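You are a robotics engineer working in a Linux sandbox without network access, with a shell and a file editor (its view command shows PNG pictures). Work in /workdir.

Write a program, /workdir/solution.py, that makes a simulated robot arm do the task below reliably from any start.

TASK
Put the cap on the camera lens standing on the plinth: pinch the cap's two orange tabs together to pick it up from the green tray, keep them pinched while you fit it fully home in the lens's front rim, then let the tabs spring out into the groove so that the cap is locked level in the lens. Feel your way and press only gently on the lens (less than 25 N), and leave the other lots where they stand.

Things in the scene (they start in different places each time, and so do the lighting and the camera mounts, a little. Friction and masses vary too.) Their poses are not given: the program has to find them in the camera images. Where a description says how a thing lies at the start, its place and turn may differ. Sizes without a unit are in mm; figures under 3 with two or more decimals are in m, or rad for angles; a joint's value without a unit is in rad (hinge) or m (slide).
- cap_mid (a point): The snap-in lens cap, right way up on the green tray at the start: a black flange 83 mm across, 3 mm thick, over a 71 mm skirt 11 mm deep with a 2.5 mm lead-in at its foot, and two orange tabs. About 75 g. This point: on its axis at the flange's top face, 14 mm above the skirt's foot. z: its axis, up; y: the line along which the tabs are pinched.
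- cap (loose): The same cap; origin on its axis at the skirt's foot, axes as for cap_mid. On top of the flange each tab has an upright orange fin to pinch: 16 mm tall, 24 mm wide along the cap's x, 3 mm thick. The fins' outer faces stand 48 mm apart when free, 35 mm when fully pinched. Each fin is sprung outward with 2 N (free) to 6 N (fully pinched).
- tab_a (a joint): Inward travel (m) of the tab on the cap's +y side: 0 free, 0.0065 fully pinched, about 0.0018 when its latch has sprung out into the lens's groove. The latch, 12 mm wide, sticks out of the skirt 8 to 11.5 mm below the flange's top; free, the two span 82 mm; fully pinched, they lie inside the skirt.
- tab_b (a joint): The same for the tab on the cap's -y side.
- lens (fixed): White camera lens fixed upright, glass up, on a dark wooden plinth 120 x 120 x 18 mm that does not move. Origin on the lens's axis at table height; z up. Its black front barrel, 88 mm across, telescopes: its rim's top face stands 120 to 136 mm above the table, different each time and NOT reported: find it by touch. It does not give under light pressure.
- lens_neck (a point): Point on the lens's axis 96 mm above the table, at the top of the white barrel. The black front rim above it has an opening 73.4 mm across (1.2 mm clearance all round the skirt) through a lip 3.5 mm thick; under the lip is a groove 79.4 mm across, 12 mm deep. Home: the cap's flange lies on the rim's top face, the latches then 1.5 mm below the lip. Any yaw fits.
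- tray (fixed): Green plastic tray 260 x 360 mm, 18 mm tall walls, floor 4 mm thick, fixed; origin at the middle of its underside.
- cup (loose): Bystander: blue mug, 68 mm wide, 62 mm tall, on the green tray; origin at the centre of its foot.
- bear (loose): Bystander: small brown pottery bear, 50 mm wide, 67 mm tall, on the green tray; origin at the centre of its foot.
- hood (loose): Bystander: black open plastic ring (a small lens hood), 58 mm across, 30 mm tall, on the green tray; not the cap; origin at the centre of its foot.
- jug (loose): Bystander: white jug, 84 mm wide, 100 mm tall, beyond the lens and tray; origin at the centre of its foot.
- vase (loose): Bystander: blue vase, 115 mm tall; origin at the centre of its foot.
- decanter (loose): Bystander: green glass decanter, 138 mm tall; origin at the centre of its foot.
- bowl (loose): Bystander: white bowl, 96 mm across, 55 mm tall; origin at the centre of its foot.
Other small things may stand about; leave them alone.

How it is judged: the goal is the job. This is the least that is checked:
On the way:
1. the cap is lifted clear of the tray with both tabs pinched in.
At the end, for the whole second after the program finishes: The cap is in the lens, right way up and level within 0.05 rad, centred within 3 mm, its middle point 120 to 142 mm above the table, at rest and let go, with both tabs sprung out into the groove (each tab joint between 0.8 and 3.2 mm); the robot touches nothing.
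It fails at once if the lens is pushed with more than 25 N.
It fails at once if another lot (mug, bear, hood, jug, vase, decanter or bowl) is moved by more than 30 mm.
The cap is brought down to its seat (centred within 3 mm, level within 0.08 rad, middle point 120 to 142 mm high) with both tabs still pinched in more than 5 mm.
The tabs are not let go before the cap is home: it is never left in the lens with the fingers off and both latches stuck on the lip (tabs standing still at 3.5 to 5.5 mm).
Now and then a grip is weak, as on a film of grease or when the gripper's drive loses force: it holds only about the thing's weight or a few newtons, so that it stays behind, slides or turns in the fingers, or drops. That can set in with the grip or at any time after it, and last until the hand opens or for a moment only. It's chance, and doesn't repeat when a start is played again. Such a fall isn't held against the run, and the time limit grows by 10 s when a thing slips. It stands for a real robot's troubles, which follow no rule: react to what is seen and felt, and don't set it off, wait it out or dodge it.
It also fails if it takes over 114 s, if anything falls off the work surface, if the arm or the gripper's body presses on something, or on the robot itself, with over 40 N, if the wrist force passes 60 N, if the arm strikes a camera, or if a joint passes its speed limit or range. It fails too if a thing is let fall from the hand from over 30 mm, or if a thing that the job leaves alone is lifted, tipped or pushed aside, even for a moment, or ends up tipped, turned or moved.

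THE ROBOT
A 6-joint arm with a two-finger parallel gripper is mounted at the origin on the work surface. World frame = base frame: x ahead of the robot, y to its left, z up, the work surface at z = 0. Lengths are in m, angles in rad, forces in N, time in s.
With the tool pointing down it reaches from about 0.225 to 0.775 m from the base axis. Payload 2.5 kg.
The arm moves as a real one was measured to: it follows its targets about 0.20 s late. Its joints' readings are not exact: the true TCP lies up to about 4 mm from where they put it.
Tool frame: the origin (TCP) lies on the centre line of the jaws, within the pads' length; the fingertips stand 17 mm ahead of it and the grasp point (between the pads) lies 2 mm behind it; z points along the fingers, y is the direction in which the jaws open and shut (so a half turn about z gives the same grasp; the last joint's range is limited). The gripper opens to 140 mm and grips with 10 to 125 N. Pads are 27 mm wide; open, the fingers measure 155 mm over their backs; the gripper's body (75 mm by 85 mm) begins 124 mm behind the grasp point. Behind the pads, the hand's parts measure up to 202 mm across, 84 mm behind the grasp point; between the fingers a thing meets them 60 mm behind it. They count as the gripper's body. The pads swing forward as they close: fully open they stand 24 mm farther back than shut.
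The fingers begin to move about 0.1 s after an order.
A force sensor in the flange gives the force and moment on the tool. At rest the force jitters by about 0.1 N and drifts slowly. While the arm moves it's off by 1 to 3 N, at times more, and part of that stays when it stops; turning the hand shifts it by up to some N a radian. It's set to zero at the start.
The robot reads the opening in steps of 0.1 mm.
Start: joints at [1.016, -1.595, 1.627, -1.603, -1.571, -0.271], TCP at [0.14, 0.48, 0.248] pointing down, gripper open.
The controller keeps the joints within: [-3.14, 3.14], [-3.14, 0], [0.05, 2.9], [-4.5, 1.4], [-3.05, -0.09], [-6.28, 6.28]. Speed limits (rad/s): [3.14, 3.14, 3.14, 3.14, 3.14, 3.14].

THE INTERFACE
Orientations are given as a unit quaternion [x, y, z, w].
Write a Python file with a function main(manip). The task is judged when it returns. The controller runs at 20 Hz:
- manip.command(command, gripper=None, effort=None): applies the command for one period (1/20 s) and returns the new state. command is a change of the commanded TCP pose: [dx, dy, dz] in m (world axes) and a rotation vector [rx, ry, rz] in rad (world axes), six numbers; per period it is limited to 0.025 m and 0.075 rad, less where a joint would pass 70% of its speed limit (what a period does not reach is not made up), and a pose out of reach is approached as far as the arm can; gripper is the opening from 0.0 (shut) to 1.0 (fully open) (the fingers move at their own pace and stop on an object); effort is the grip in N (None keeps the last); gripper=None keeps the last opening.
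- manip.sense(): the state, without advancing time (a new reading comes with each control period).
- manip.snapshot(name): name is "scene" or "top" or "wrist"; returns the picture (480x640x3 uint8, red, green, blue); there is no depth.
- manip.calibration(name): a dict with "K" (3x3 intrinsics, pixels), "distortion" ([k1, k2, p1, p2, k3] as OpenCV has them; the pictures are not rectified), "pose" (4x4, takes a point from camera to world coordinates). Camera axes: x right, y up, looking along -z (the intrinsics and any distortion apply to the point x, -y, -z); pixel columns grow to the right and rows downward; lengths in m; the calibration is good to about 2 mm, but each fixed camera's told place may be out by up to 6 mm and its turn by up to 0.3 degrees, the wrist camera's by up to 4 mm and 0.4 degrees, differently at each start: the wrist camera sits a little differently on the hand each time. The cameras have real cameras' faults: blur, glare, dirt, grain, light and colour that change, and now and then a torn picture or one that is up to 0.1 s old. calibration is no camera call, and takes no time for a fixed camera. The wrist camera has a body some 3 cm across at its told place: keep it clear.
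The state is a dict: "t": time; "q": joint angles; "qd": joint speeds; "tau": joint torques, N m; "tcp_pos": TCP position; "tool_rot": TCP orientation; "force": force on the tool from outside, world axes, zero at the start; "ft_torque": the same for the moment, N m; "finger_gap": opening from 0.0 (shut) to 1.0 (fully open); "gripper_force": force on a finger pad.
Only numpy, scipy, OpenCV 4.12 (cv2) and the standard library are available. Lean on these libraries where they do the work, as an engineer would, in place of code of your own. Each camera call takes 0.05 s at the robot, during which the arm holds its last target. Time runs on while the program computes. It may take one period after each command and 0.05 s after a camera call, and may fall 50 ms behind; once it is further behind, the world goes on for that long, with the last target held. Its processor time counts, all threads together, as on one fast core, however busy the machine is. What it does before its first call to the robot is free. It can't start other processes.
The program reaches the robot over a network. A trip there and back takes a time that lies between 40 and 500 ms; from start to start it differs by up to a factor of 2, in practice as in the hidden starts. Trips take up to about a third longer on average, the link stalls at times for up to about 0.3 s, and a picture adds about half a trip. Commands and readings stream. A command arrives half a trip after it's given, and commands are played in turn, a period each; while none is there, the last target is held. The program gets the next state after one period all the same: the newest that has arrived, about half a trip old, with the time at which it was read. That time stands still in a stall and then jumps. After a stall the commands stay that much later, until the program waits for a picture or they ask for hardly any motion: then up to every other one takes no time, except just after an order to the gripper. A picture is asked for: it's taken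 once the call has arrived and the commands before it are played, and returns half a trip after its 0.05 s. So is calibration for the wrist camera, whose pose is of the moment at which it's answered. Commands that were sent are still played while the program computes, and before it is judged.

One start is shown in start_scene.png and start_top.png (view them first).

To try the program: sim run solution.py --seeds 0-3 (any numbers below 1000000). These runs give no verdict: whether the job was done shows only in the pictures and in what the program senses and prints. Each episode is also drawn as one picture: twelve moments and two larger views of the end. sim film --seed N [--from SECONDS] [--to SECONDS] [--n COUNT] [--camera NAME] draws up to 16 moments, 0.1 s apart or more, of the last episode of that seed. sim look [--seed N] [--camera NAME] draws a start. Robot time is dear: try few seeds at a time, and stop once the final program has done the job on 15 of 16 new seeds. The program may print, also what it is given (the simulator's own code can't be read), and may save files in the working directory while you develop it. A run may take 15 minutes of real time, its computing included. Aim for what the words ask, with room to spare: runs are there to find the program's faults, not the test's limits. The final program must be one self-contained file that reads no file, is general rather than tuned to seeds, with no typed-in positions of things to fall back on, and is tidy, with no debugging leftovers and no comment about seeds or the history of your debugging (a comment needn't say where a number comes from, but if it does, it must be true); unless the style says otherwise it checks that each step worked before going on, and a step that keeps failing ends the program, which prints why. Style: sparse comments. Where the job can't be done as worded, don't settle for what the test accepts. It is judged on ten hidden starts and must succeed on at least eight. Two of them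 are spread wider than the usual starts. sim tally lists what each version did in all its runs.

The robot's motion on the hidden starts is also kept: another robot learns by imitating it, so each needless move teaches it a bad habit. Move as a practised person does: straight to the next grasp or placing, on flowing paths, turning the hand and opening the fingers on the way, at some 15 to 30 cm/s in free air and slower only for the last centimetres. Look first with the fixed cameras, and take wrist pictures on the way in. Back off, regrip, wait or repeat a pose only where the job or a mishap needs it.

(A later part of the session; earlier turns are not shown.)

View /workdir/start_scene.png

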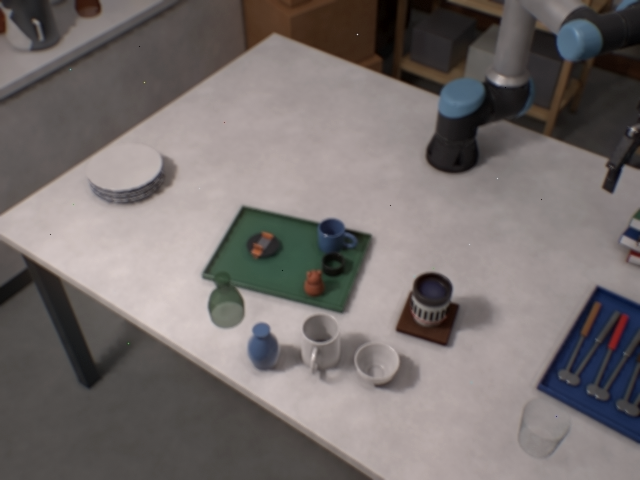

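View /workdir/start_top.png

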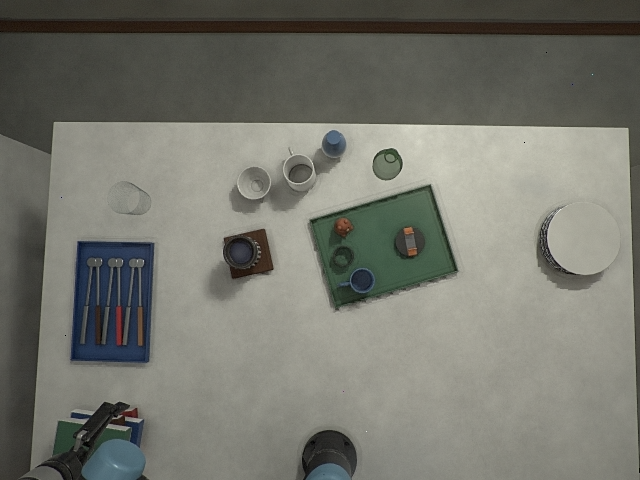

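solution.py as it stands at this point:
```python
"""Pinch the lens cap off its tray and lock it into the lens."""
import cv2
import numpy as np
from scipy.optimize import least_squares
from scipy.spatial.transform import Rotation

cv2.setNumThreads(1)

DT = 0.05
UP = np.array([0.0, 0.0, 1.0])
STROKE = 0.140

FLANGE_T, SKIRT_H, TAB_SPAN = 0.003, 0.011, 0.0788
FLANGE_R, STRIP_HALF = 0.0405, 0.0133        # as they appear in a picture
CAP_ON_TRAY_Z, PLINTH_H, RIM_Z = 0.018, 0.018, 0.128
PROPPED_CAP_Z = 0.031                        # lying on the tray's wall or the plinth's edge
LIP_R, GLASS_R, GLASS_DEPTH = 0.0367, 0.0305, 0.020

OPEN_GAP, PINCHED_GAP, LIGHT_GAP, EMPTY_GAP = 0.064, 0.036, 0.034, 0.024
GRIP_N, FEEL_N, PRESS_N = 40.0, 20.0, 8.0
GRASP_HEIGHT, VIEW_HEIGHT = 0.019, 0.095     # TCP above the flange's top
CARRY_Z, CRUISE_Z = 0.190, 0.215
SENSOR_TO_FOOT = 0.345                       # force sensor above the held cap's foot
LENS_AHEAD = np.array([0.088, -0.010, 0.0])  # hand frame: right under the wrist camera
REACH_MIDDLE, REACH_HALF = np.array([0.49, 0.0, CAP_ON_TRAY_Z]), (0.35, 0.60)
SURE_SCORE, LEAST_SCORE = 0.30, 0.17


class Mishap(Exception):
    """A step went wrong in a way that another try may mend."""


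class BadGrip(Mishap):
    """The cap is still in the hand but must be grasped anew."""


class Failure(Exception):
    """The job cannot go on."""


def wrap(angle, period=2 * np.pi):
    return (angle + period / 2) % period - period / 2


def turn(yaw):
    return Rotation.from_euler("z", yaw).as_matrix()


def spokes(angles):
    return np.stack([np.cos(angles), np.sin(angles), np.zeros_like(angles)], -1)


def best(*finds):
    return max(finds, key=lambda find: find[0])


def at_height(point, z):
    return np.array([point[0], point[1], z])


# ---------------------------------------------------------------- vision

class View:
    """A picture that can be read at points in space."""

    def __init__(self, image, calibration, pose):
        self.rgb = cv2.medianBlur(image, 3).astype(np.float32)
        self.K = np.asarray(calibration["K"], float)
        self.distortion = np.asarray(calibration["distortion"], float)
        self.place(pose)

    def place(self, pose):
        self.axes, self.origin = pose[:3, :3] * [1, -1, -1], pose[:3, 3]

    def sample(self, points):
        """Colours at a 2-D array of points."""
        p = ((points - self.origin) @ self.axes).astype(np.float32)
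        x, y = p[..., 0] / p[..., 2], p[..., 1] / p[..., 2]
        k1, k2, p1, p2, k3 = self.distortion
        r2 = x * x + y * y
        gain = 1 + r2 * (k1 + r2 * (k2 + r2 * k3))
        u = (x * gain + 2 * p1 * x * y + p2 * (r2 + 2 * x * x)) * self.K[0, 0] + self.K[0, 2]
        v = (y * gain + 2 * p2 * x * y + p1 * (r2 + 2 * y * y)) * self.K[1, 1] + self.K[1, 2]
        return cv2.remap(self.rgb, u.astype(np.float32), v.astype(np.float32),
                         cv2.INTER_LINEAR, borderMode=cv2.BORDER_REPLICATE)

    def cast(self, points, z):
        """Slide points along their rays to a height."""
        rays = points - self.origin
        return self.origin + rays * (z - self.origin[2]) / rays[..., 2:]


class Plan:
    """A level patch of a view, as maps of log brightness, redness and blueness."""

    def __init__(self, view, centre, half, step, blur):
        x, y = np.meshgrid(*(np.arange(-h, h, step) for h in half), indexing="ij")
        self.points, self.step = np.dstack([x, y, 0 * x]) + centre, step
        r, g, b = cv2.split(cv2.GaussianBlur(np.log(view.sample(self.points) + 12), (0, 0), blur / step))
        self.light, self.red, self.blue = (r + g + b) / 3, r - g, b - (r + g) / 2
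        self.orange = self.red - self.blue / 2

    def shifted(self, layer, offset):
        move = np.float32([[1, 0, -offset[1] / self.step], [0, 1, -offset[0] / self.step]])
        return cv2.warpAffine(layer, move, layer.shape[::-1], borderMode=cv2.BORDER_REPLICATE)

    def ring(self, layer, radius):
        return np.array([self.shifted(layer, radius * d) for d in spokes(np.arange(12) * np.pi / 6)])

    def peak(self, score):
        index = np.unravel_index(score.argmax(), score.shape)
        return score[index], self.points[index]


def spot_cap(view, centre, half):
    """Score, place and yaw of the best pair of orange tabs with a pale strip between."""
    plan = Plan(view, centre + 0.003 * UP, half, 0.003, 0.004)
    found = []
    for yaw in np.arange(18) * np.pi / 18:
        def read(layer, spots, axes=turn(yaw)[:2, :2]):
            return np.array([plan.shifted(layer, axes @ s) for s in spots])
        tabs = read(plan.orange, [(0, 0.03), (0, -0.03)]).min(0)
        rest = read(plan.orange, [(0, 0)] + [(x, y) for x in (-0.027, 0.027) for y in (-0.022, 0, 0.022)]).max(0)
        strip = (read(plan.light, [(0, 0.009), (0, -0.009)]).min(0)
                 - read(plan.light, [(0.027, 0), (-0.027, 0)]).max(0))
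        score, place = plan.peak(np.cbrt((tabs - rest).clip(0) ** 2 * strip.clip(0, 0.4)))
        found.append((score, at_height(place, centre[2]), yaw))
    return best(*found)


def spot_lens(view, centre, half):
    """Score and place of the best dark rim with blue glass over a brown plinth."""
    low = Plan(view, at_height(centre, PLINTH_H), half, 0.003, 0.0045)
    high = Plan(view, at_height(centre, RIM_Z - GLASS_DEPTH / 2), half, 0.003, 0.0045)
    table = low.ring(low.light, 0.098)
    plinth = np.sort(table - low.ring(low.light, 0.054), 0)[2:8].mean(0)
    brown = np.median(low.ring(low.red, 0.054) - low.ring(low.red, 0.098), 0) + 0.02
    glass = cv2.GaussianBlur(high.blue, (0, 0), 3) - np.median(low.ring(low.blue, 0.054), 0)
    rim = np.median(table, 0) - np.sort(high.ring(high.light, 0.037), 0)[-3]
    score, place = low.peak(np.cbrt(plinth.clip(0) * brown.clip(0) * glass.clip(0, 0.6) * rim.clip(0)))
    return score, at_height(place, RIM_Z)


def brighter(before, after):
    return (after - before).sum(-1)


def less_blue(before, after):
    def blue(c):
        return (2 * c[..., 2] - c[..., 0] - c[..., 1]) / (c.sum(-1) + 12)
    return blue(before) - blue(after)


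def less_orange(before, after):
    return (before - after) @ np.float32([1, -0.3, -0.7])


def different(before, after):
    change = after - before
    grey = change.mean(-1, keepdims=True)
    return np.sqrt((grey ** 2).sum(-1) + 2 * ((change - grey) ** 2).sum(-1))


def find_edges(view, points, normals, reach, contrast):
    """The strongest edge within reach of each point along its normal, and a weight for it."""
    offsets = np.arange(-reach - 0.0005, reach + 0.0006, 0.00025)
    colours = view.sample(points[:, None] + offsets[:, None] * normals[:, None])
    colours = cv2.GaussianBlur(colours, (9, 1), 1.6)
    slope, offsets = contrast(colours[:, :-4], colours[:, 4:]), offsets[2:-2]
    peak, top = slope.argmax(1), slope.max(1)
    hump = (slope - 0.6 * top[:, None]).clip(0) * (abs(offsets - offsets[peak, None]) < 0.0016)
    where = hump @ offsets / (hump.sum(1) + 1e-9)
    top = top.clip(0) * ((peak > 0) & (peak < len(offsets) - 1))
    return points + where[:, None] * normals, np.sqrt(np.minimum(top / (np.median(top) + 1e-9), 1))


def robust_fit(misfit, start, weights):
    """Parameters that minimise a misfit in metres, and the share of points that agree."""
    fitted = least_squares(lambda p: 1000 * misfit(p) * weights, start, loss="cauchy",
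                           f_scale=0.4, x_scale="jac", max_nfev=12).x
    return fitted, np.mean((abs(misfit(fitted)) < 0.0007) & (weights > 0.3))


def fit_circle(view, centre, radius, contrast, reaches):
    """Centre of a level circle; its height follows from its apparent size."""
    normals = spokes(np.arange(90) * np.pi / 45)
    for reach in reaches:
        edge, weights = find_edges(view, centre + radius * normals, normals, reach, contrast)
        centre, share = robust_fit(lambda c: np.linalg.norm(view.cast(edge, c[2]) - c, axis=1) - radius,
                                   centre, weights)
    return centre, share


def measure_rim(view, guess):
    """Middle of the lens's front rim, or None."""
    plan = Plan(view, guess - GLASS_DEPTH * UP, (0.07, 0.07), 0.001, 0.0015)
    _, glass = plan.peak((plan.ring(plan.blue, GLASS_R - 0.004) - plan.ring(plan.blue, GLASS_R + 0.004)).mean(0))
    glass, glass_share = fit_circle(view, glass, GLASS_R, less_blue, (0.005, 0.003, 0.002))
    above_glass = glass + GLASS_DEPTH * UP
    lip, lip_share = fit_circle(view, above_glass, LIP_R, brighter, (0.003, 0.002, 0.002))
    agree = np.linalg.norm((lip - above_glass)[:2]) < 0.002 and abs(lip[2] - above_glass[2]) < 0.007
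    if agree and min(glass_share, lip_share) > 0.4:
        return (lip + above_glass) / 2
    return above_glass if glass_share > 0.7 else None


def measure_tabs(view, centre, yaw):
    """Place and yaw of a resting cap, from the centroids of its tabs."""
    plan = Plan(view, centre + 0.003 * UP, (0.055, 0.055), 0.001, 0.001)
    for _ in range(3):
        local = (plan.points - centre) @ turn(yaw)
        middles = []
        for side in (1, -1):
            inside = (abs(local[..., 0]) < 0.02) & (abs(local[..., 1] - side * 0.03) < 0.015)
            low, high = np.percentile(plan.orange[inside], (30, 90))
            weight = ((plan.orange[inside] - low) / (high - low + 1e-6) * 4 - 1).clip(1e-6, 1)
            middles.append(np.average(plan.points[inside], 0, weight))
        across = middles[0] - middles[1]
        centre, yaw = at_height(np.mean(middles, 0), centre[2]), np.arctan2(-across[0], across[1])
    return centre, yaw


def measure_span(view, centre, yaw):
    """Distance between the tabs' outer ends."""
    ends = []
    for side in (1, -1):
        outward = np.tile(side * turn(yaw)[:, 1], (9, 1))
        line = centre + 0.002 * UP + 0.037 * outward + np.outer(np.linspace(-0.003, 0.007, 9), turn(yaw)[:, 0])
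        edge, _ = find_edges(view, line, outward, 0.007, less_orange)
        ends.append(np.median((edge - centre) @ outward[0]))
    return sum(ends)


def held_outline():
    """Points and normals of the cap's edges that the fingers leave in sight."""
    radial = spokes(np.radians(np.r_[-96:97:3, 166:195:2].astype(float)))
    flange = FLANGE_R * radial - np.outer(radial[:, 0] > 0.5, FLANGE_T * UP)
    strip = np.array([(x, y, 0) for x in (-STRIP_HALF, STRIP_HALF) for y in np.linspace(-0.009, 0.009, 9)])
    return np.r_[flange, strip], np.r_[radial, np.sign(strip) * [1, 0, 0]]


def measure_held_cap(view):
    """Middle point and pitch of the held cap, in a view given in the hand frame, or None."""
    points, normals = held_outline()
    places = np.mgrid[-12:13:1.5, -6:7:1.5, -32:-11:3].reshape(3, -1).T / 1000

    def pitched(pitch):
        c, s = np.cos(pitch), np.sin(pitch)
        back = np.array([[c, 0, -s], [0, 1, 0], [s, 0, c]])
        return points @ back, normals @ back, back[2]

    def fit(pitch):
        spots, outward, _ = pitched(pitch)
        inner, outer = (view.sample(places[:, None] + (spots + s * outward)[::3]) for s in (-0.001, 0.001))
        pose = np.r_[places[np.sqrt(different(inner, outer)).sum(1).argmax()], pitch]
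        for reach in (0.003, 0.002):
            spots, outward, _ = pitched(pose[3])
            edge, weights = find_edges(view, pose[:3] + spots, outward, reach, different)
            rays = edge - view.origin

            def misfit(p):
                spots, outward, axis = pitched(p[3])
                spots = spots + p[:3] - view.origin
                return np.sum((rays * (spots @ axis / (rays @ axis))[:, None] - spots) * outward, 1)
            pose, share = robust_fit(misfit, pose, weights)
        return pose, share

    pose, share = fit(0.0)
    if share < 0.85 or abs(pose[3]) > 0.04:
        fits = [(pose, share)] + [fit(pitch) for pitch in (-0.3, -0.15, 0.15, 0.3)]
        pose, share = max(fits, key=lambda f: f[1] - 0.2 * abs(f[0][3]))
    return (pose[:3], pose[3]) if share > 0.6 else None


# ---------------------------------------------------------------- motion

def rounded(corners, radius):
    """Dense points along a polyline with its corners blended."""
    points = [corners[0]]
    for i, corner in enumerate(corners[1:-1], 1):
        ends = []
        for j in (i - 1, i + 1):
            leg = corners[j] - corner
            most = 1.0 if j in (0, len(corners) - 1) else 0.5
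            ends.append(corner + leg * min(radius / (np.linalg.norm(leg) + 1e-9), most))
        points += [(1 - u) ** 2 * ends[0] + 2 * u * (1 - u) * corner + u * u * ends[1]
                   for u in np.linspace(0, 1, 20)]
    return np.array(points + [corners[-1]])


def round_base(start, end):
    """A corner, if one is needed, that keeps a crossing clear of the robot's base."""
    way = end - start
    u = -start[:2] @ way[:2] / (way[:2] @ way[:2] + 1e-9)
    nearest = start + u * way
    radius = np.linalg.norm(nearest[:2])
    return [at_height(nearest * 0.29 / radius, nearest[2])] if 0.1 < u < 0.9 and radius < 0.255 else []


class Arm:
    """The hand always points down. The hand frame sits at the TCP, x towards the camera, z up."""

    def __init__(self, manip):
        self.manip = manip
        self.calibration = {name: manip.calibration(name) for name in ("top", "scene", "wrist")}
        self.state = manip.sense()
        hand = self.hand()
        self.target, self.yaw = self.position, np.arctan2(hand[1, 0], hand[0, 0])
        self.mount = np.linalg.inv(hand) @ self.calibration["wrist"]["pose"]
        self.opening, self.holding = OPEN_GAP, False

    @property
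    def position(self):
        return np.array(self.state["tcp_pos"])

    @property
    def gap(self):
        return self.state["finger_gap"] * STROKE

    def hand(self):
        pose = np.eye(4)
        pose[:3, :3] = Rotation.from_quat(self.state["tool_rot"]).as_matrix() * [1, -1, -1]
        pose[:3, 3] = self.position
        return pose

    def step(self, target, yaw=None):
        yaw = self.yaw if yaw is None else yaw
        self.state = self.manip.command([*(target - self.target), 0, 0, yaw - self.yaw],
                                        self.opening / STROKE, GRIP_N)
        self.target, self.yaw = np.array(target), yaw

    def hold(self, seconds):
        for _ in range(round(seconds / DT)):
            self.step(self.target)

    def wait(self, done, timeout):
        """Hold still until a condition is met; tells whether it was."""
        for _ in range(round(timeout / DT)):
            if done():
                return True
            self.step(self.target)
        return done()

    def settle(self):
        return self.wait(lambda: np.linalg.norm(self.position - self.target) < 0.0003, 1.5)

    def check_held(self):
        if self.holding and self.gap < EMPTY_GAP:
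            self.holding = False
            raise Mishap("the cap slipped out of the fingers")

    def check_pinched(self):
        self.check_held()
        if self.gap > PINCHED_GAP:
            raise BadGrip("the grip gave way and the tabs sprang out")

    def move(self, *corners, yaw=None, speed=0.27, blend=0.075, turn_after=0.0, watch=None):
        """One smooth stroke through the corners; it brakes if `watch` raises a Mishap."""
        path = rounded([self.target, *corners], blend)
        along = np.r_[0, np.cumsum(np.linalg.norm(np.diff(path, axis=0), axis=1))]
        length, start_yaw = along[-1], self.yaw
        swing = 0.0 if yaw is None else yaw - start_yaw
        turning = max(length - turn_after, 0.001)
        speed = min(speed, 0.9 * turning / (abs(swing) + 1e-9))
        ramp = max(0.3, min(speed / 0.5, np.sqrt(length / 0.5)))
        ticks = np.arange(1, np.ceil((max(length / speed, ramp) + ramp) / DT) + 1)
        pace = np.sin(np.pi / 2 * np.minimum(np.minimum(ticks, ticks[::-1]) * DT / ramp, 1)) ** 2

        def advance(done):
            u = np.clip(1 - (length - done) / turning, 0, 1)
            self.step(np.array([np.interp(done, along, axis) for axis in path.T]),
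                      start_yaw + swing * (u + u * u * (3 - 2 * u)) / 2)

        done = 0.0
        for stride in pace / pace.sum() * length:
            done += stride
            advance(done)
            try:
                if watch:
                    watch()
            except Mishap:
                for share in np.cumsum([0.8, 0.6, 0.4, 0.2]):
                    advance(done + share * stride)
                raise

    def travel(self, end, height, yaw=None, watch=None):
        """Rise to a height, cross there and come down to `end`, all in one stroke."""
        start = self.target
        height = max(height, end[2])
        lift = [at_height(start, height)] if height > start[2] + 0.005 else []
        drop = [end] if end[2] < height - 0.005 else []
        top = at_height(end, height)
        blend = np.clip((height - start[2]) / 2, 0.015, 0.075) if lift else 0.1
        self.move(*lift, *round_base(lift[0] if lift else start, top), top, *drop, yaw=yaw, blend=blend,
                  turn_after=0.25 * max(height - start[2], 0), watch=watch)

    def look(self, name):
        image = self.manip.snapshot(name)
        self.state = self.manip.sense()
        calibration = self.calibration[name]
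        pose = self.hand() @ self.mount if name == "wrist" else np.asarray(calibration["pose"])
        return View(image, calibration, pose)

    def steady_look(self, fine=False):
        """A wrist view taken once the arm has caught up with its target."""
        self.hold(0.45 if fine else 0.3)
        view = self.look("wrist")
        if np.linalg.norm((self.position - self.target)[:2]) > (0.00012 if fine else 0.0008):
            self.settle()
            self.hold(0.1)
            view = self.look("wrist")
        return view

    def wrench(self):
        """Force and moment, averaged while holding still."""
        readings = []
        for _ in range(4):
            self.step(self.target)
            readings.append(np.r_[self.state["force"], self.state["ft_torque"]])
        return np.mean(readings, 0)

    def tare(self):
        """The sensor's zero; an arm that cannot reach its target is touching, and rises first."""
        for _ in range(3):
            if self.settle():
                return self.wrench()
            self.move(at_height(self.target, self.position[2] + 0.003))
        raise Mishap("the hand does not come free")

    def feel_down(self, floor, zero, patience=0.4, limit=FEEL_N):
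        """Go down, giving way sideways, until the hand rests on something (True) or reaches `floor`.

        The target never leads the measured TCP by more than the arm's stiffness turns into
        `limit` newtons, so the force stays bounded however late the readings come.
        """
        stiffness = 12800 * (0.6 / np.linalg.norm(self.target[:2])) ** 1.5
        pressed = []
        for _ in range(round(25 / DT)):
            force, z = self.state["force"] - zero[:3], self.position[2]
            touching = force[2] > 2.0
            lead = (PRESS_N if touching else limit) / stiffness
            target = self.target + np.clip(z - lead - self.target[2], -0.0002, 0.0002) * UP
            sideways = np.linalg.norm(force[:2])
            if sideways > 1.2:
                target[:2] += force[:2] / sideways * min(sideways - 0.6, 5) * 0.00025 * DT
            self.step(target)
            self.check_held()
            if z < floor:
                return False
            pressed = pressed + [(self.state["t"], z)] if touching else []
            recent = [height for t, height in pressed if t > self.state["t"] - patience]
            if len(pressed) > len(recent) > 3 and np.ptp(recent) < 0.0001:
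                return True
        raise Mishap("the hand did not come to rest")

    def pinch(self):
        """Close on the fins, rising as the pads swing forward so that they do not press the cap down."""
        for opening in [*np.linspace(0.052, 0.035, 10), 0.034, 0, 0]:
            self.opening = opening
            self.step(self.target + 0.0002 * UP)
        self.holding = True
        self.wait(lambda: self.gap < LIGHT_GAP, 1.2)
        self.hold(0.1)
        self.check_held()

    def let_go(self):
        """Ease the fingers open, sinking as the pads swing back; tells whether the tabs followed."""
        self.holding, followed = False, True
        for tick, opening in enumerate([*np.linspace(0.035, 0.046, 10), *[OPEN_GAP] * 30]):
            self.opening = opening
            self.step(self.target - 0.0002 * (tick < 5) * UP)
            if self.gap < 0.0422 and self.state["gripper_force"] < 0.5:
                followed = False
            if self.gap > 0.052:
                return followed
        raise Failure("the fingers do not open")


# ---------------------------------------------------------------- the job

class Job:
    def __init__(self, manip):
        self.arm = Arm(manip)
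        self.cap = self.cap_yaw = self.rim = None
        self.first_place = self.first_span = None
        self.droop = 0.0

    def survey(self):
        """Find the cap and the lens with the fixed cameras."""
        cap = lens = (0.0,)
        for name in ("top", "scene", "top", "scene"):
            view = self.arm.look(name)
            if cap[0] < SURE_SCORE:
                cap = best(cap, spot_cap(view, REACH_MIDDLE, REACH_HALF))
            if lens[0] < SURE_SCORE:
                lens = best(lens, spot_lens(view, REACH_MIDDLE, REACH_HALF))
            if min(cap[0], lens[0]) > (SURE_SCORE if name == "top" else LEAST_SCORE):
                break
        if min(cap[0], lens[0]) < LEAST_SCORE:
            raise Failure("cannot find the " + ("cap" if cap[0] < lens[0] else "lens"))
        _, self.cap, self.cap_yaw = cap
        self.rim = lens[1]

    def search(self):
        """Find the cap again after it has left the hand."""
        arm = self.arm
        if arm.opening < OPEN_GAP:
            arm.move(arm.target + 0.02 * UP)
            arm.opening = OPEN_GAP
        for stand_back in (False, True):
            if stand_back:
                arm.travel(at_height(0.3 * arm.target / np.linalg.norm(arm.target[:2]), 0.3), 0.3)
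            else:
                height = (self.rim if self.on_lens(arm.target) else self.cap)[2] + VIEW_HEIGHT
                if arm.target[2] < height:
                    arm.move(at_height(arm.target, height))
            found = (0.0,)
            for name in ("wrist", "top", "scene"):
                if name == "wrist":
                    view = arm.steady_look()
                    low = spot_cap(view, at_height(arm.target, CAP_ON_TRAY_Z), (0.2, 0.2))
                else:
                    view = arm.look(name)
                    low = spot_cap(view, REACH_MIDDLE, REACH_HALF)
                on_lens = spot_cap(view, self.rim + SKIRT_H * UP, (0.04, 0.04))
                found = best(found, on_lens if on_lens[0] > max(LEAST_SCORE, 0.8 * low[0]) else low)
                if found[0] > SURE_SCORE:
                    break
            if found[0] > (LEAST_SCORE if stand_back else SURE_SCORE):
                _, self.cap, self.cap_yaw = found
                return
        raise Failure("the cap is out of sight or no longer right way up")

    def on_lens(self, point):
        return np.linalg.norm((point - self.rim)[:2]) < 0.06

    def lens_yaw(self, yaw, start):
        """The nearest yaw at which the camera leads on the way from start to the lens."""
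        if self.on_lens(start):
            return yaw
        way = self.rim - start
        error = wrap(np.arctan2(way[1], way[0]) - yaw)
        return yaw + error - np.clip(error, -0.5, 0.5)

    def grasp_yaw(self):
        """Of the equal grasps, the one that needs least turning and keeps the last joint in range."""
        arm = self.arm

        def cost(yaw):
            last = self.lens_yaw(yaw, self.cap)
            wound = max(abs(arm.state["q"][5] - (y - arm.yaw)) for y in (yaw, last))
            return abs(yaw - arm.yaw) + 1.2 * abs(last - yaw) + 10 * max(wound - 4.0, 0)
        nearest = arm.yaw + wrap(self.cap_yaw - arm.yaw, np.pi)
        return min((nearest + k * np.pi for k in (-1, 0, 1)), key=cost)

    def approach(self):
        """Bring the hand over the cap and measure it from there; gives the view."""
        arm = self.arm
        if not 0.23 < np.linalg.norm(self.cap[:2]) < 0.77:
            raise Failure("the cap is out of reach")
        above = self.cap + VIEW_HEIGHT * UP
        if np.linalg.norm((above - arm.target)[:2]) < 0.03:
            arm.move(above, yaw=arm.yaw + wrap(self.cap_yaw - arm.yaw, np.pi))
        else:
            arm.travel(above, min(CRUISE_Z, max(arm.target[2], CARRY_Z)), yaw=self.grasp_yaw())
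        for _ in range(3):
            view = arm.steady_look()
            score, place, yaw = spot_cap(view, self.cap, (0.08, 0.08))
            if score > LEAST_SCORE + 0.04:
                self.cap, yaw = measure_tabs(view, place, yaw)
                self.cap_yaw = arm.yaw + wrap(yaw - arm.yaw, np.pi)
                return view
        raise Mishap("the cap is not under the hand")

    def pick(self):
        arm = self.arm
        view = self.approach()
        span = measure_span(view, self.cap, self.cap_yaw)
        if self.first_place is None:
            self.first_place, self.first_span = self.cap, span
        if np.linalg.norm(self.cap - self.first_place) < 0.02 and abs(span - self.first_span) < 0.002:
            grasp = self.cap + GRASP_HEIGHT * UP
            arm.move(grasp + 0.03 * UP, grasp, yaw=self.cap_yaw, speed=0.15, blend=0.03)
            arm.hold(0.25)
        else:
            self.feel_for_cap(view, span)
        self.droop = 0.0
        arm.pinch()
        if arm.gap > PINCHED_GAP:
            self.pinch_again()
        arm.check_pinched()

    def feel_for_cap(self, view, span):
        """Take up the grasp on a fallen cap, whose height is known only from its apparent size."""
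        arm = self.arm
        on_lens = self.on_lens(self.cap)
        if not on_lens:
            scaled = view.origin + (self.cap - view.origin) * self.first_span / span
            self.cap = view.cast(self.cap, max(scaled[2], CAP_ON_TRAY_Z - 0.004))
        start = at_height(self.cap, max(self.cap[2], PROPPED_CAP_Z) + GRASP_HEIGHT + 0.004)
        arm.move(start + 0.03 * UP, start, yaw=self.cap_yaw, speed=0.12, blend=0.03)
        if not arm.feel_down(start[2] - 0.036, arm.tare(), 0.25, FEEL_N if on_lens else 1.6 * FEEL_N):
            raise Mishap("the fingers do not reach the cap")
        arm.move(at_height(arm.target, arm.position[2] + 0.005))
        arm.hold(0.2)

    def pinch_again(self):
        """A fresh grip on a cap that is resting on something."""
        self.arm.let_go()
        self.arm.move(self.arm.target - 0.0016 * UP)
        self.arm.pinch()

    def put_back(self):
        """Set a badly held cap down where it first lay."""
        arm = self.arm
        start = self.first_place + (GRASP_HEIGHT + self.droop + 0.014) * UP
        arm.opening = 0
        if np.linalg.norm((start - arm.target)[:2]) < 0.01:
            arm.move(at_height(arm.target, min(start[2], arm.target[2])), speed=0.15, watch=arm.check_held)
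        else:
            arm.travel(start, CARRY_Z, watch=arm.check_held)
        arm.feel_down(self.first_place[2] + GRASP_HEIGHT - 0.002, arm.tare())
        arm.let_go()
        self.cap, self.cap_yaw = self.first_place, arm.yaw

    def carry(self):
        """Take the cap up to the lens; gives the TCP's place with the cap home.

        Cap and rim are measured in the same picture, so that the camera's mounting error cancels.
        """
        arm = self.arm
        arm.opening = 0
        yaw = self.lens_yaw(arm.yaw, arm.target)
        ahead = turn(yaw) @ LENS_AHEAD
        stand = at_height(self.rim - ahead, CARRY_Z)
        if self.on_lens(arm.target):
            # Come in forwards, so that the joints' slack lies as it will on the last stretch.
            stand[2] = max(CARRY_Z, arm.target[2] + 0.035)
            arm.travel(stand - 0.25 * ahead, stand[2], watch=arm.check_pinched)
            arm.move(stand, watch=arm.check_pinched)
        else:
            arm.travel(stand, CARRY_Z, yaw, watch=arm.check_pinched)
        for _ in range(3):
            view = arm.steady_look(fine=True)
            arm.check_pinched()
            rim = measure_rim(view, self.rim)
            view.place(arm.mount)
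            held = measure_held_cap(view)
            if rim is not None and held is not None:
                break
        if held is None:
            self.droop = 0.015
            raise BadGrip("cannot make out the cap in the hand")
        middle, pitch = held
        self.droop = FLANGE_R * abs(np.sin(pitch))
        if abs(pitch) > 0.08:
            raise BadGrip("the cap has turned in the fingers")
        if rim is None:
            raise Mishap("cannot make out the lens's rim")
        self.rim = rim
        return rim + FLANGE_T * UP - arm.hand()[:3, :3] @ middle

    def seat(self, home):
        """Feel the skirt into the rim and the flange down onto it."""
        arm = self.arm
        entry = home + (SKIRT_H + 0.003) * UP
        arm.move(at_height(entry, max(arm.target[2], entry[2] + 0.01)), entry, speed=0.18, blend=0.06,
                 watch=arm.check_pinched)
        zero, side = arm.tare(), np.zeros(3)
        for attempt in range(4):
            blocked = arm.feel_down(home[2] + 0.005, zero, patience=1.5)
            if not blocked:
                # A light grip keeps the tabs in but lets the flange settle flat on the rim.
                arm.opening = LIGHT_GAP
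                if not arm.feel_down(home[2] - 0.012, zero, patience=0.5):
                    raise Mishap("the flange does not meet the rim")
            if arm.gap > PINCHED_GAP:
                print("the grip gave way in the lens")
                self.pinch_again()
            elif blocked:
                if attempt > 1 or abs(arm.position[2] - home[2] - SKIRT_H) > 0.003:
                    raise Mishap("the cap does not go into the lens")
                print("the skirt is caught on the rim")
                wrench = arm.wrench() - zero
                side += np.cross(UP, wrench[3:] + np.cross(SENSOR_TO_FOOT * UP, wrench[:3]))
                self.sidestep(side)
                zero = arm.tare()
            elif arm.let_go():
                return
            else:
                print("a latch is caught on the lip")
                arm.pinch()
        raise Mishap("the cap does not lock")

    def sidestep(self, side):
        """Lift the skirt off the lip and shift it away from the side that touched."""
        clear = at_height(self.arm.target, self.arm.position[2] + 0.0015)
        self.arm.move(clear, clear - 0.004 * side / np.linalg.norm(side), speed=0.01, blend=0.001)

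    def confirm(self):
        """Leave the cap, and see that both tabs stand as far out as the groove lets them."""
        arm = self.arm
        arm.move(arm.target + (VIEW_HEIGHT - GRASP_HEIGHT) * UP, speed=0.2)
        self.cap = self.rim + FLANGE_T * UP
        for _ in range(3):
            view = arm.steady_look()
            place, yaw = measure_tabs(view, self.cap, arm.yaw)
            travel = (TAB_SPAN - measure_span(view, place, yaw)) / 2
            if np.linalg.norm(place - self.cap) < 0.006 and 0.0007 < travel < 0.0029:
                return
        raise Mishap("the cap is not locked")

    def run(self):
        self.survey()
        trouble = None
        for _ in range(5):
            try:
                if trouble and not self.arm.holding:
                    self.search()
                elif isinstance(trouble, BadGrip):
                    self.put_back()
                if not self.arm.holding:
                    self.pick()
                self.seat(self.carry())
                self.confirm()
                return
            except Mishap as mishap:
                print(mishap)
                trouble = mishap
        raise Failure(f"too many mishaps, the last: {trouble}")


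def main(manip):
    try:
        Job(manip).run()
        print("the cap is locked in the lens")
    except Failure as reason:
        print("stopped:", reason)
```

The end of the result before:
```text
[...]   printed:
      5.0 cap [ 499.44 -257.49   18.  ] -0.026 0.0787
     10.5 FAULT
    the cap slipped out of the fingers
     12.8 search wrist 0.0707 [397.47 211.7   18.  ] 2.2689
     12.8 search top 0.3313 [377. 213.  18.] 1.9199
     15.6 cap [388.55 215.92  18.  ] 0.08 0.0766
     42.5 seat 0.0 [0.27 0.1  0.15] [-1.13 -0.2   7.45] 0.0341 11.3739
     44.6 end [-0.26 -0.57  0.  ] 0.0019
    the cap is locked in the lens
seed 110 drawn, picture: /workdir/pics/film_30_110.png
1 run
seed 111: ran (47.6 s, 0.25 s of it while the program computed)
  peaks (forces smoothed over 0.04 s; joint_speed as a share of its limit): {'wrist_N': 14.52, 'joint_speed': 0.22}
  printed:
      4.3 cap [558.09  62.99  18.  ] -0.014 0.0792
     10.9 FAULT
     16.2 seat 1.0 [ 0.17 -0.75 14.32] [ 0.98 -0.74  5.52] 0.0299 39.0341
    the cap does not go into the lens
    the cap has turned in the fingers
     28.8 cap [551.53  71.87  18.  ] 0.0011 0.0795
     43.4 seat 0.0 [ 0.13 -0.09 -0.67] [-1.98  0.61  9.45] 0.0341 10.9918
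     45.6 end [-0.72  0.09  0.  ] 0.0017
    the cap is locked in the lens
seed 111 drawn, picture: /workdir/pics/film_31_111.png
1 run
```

```bash
cd /workdir; python3 - <<'E'
s=open('src.py').read()
def rep(a,b):
    global s
    assert s.count(a)==1,(a,s.count(a)); s=s.replace(a,b)
rep('''        on_lens = self.on_lens(self.cap)
        if not on_lens:
''','''        if not self.on_lens(self.cap):
''')
rep('''        if not arm.feel_down(start[2] - 0.036, arm.tare(), 0.25, FEEL_N if on_lens else 1.6 * FEEL_N):''','''        limit = FEEL_N if np.linalg.norm((self.cap - self.rim)[:2]) < 0.13 else 1.5 * FEEL_N
        if not arm.feel_down(start[2] - 0.036, arm.tare(), patience=0.25, limit=limit):''')
open('src.py','w').write(s)
E
grep -v 'DBG(' src.py > solution.py; sim run solution.py --seeds 2000-2007
```

```text
seed 2000: ran (26.54 s, 0.23 s of it while the program computed)
  peaks (forces smoothed over 0.04 s; joint_speed as a share of its limit): {'wrist_N': 14.26, 'joint_speed': 0.32}
  printed:
    the cap is locked in the lens
seed 2001: ran (26.57 s, 0.22 s of it while the program computed)
  peaks (forces smoothed over 0.04 s; joint_speed as a share of its limit): {'wrist_N': 12.95, 'joint_speed': 0.25}
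  printed:
    the cap is locked in the lens
seed 2002: ran (26.58 s, 0.33 s of it while the program computed)
  peaks (forces smoothed over 0.04 s; joint_speed as a share of its limit): {'wrist_N': 13.56, 'joint_speed': 0.28}
  printed:
    the cap is locked in the lens
seed 2003: ran (25.71 s, 0.22 s of it while the program computed)
  peaks (forces smoothed over 0.04 s; joint_speed as a share of its limit): {'wrist_N': 13.03, 'joint_speed': 0.29}
  printed:
    the cap is locked in the lens
seed 2004: ran (27.67 s, 0.23 s of it while the program computed)
  peaks (forces smoothed over 0.04 s; joint_speed as a share of its limit): {'wrist_N': 13.33, 'joint_speed': 0.29}
  printed:
    the cap is locked in the lens
seed 2005: ran (28.32 s, 0.3 s of it while the program computed)
  peaks (forces smoothed over 0.04 s; joint_speed as a share of its limit): {'wrist_N': 9.89, 'joint_speed': 0.41}
  printed:
    the cap is locked in the lens
seed 2006: ran (27.81 s, 0.23 s of it while the program computed)
  peaks (forces smoothed over 0.04 s; joint_speed as a share of its limit): {'wrist_N': 14.16, 'joint_speed': 0.2}
  printed:
    the cap is locked in the lens
seed 2007: ran (26.65 s, 0.23 s of it while the program computed)
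  peaks (forces smoothed over 0.04 s; joint_speed as a share of its limit): {'wrist_N': 12.72, 'joint_speed': 0.27}
  printed:
    the cap is locked in the lens
seed 2000 drawn, picture: /workdir/pics/film_39_2000.png
seed 2001 drawn, picture: /workdir/pics/film_39_2001.png
seed 2002 drawn, picture: /workdir/pics/film_39_2002.png
seed 2003 drawn, picture: /workdir/pics/film_39_2003.png
seed 2004 drawn, picture: /workdir/pics/film_39_2004.png
seed 2005 drawn, picture: /workdir/pics/film_39_2005.png
seed 2006 drawn, picture: /workdir/pics/film_39_2006.png
seed 2007 drawn, picture: /workdir/pics/film_39_2007.png
8 run
```

```bash
cd /workdir; sim run solution.py --seeds 2008-2015 | grep -v drawn; sim tally; python3 - <<'E'
import cv2,glob,numpy as np
R=[]
for s in range(2000,2016):
    im=cv2.imread(glob.glob(f'pics/film_*_{s}.png')[0]); R.append(cv2.resize(im[780:1000,190:410],None,fx=2,fy=2,interpolation=cv2.INTER_CUBIC))
cv2.imwrite('a.png',np.vstack([np.hstack(R[k:k+4]) for k in range(0,16,4)]))
E
```

View /workdir/a.png

View /workdir/pics/film_39_2005.png

```text
seed 2008: ran (30.03 s, 0.33 s of it while the program computed)
  peaks (forces smoothed over 0.04 s; joint_speed as a share of its limit): {'wrist_N': 13.31, 'joint_speed': 0.32}
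  printed:
    the cap is locked in the lens
seed 2009: ran (28.5 s, 0.2 s of it while the program computed)
  peaks (forces smoothed over 0.04 s; joint_speed as a share of its limit): {'wrist_N': 12.35, 'joint_speed': 0.2}
  printed:
    the cap is locked in the lens
seed 2010: ran (28.72 s, 0.33 s of it while the program computed)
  peaks (forces smoothed over 0.04 s; joint_speed as a share of its limit): {'wrist_N': 14.18, 'joint_speed': 0.23}
  printed:
    the cap is locked in the lens
seed 2011: ran (25.77 s, 0.33 s of it while the program computed)
  peaks (forces smoothed over 0.04 s; joint_speed as a share of its limit): {'wrist_N': 12.47, 'joint_speed': 0.27}
  printed:
    the cap is locked in the lens
seed 2012: ran (23.18 s, 0.19 s of it while the program computed)
  peaks (forces smoothed over 0.04 s; joint_speed as a share of its limit): {'wrist_N': 12.47, 'joint_speed': 0.23}
  printed:
    the cap is locked in the lens
seed 2013: ran (30.97 s, 0.32 s of it while the program computed)
  peaks (forces smoothed over 0.04 s; joint_speed as a share of its limit): {'wrist_N': 12.96, 'joint_speed': 0.22}
  printed:
    the cap is locked in the lens
seed 2014: ran (25.12 s, 0.18 s of it while the program computed)
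  peaks (forces smoothed over 0.04 s; joint_speed as a share of its limit): {'wrist_N': 13.88, 'joint_speed': 0.25}
  printed:
    the cap is locked in the lens
seed 2015: ran (28.09 s, 0.24 s of it while the program computed)
  peaks (forces smoothed over 0.04 s; joint_speed as a share of its limit): {'wrist_N': 11.9, 'joint_speed': 0.26}
  printed:
    the cap is locked in the lens
8 run
versions 1-10: 19 runs
version 11, dev.py: 2 runs, on seeds 101-102; peak wrist force 1 N, highest fall 0 mm, largest shift of a thing to be left alone 0 mm
version 12, dev107.py: 1 runs, on seeds 107; peak wrist force 13 N, highest fall 0 mm, largest shift of a thing to be left alone 0 mm
version 13, dev108.py: 1 runs, on seeds 108; peak wrist force 14 N, highest fall 0 mm, largest shift of a thing to be left alone 0 mm
version 14, dev109.py: 1 runs, on seeds 109; peak wrist force 16 N, highest fall 17 mm, largest shift of a thing to be left alone 0 mm
version 15, dev110.py: 1 runs, on seeds 110; peak wrist force 14 N, highest fall 118 mm, largest shift of a thing to be left alone 0 mm
version 16, dev107.py: 1 runs, on seeds 107; peak wrist force 15 N, highest fall 0 mm, largest shift of a thing to be left alone 0 mm
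version 17, dev109.py: 1 runs, on seeds 109; peak wrist force 13 N, highest fall 17 mm, largest shift of a thing to be left alone 0 mm
version 18, dev111.py: 1 runs, on seeds 111; peak wrist force 14 N, highest fall 2 mm, largest shift of a thing to be left alone 0 mm
version 19, dev104.py: 1 runs, on seeds 104; peak wrist force 24 N, highest fall 116 mm, largest shift of a thing to be left alone 0 mm
version 20, dev110.py: 1 runs, on seeds 110; peak wrist force 26 N, highest fall 95 mm, largest shift of a thing to be left alone 0 mm
version 21, dev111.py: 1 runs, on seeds 111; peak wrist force 14 N, highest fall 11 mm, largest shift of a thing to be left alone 0 mm
version 22, solution.py as it stands: 16 runs, on seeds 2000-2015; peak wrist force 14 N, highest fall 0 mm, largest shift of a thing to be left alone 0 mm
```

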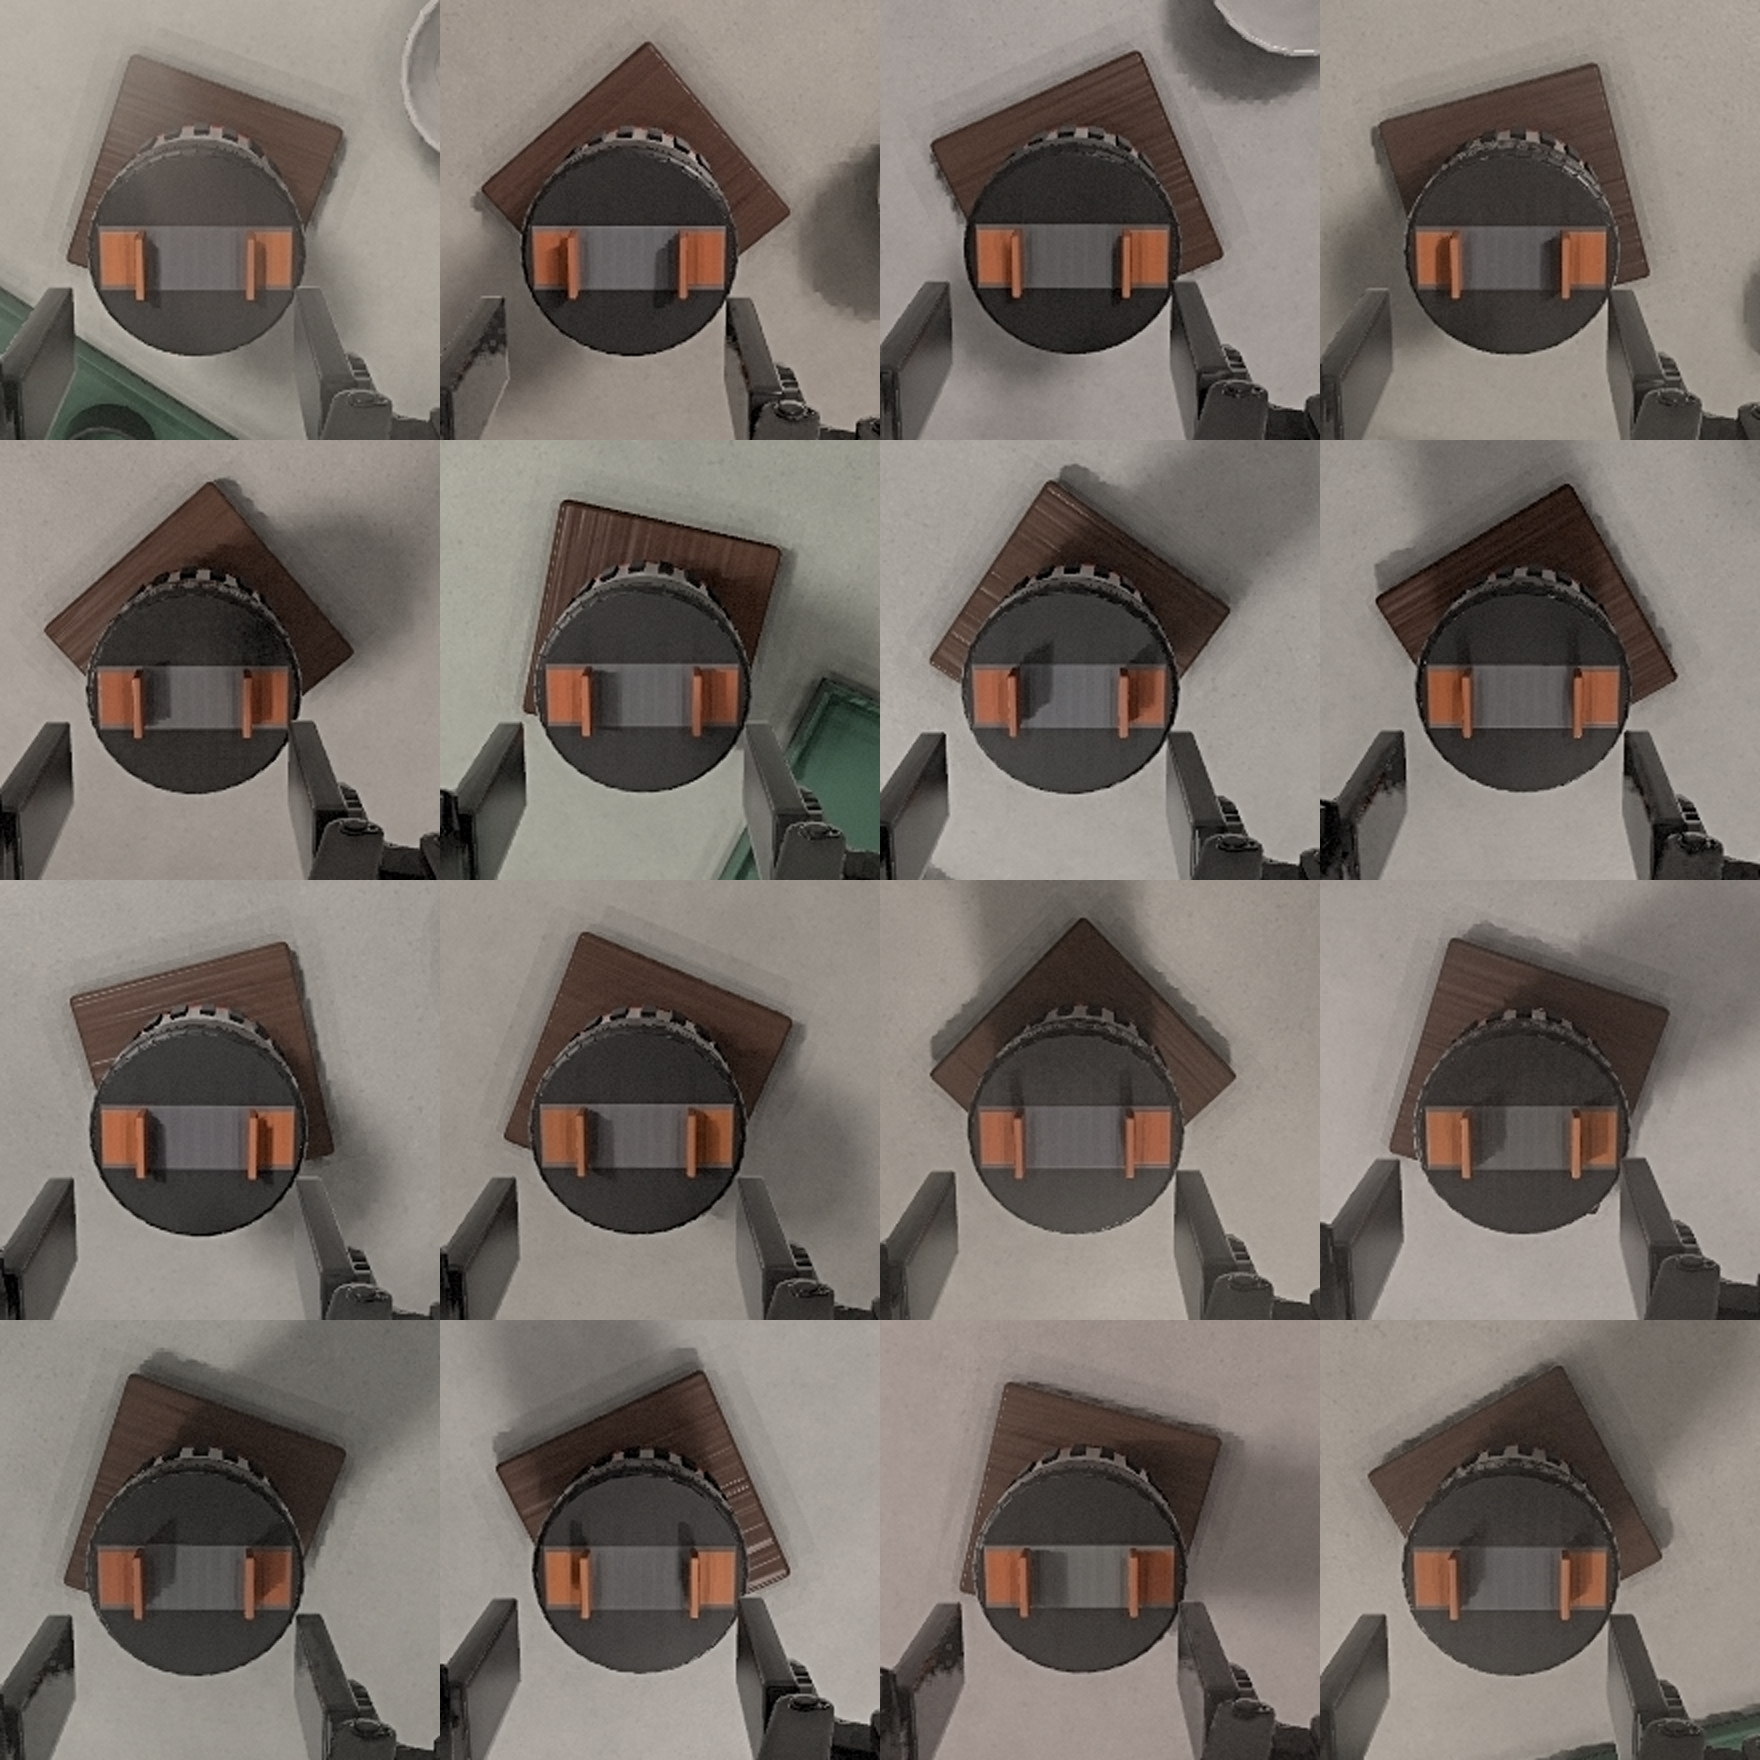

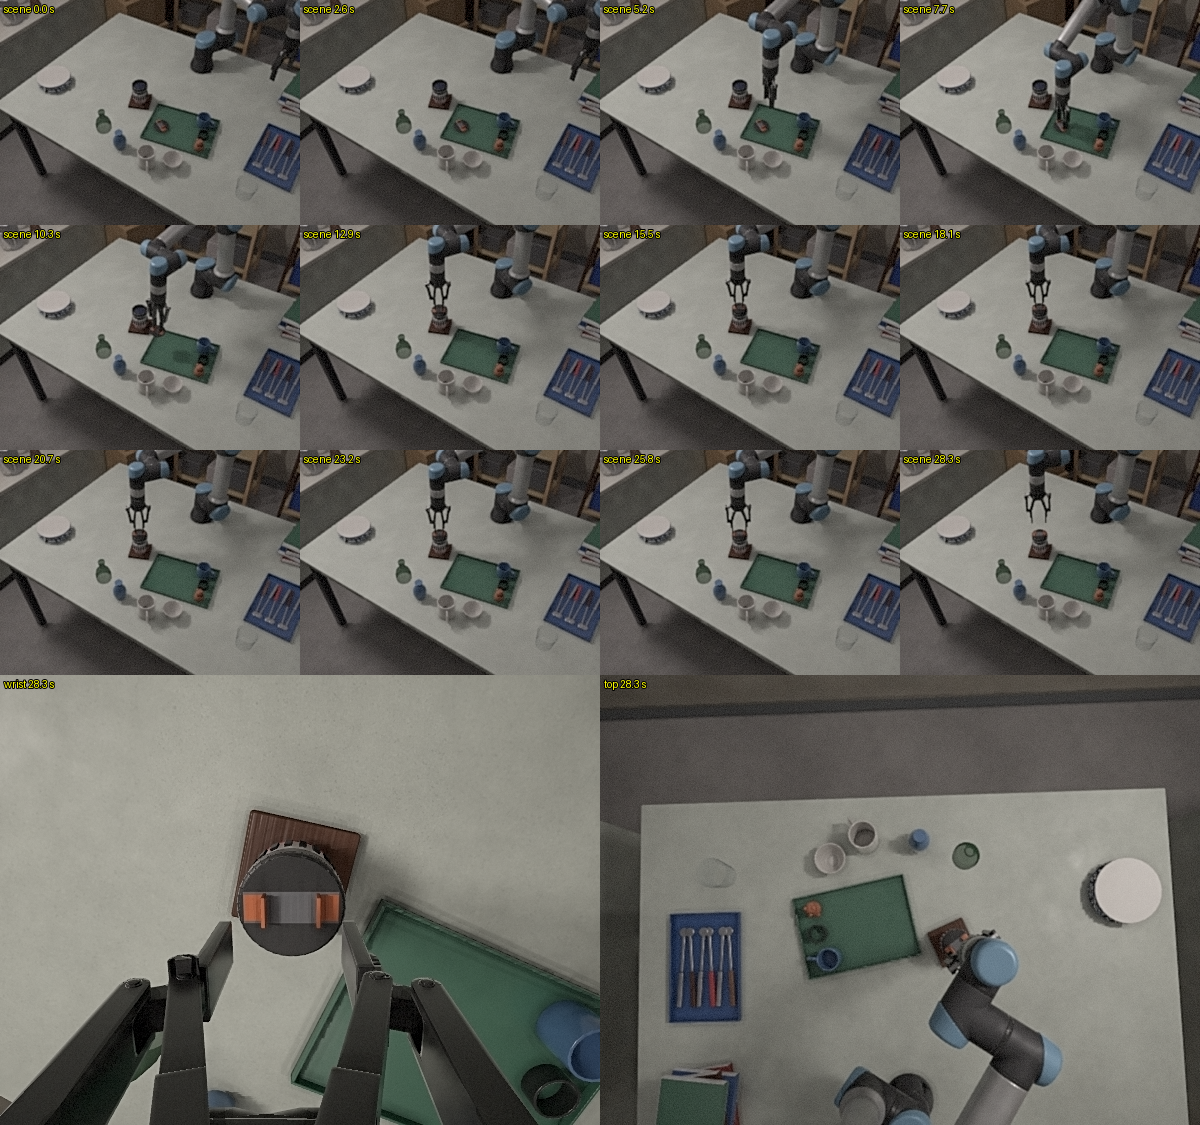

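```bash
cd /workdir; grep -nE 'DBG|HOOK|seed|open\(|pickle' solution.py; python3 -m py_compile solution.py && wc -l solution.py; rm -rf dev*.py src.py tail.py faults.py hook_centre.py probe.py coarse.py fine.py plot.py v.py a*.png b.png c.png d look __pycache__; ls; sim tally | tail -1
```

```text
738 solution.py
pics
solution.py
start_scene.png
start_top.png
version 22, solution.py as it stands: 16 runs, on seeds 2000-2015; peak wrist force 14 N, highest fall 0 mm, largest shift of a thing to be left alone 0 mm
```

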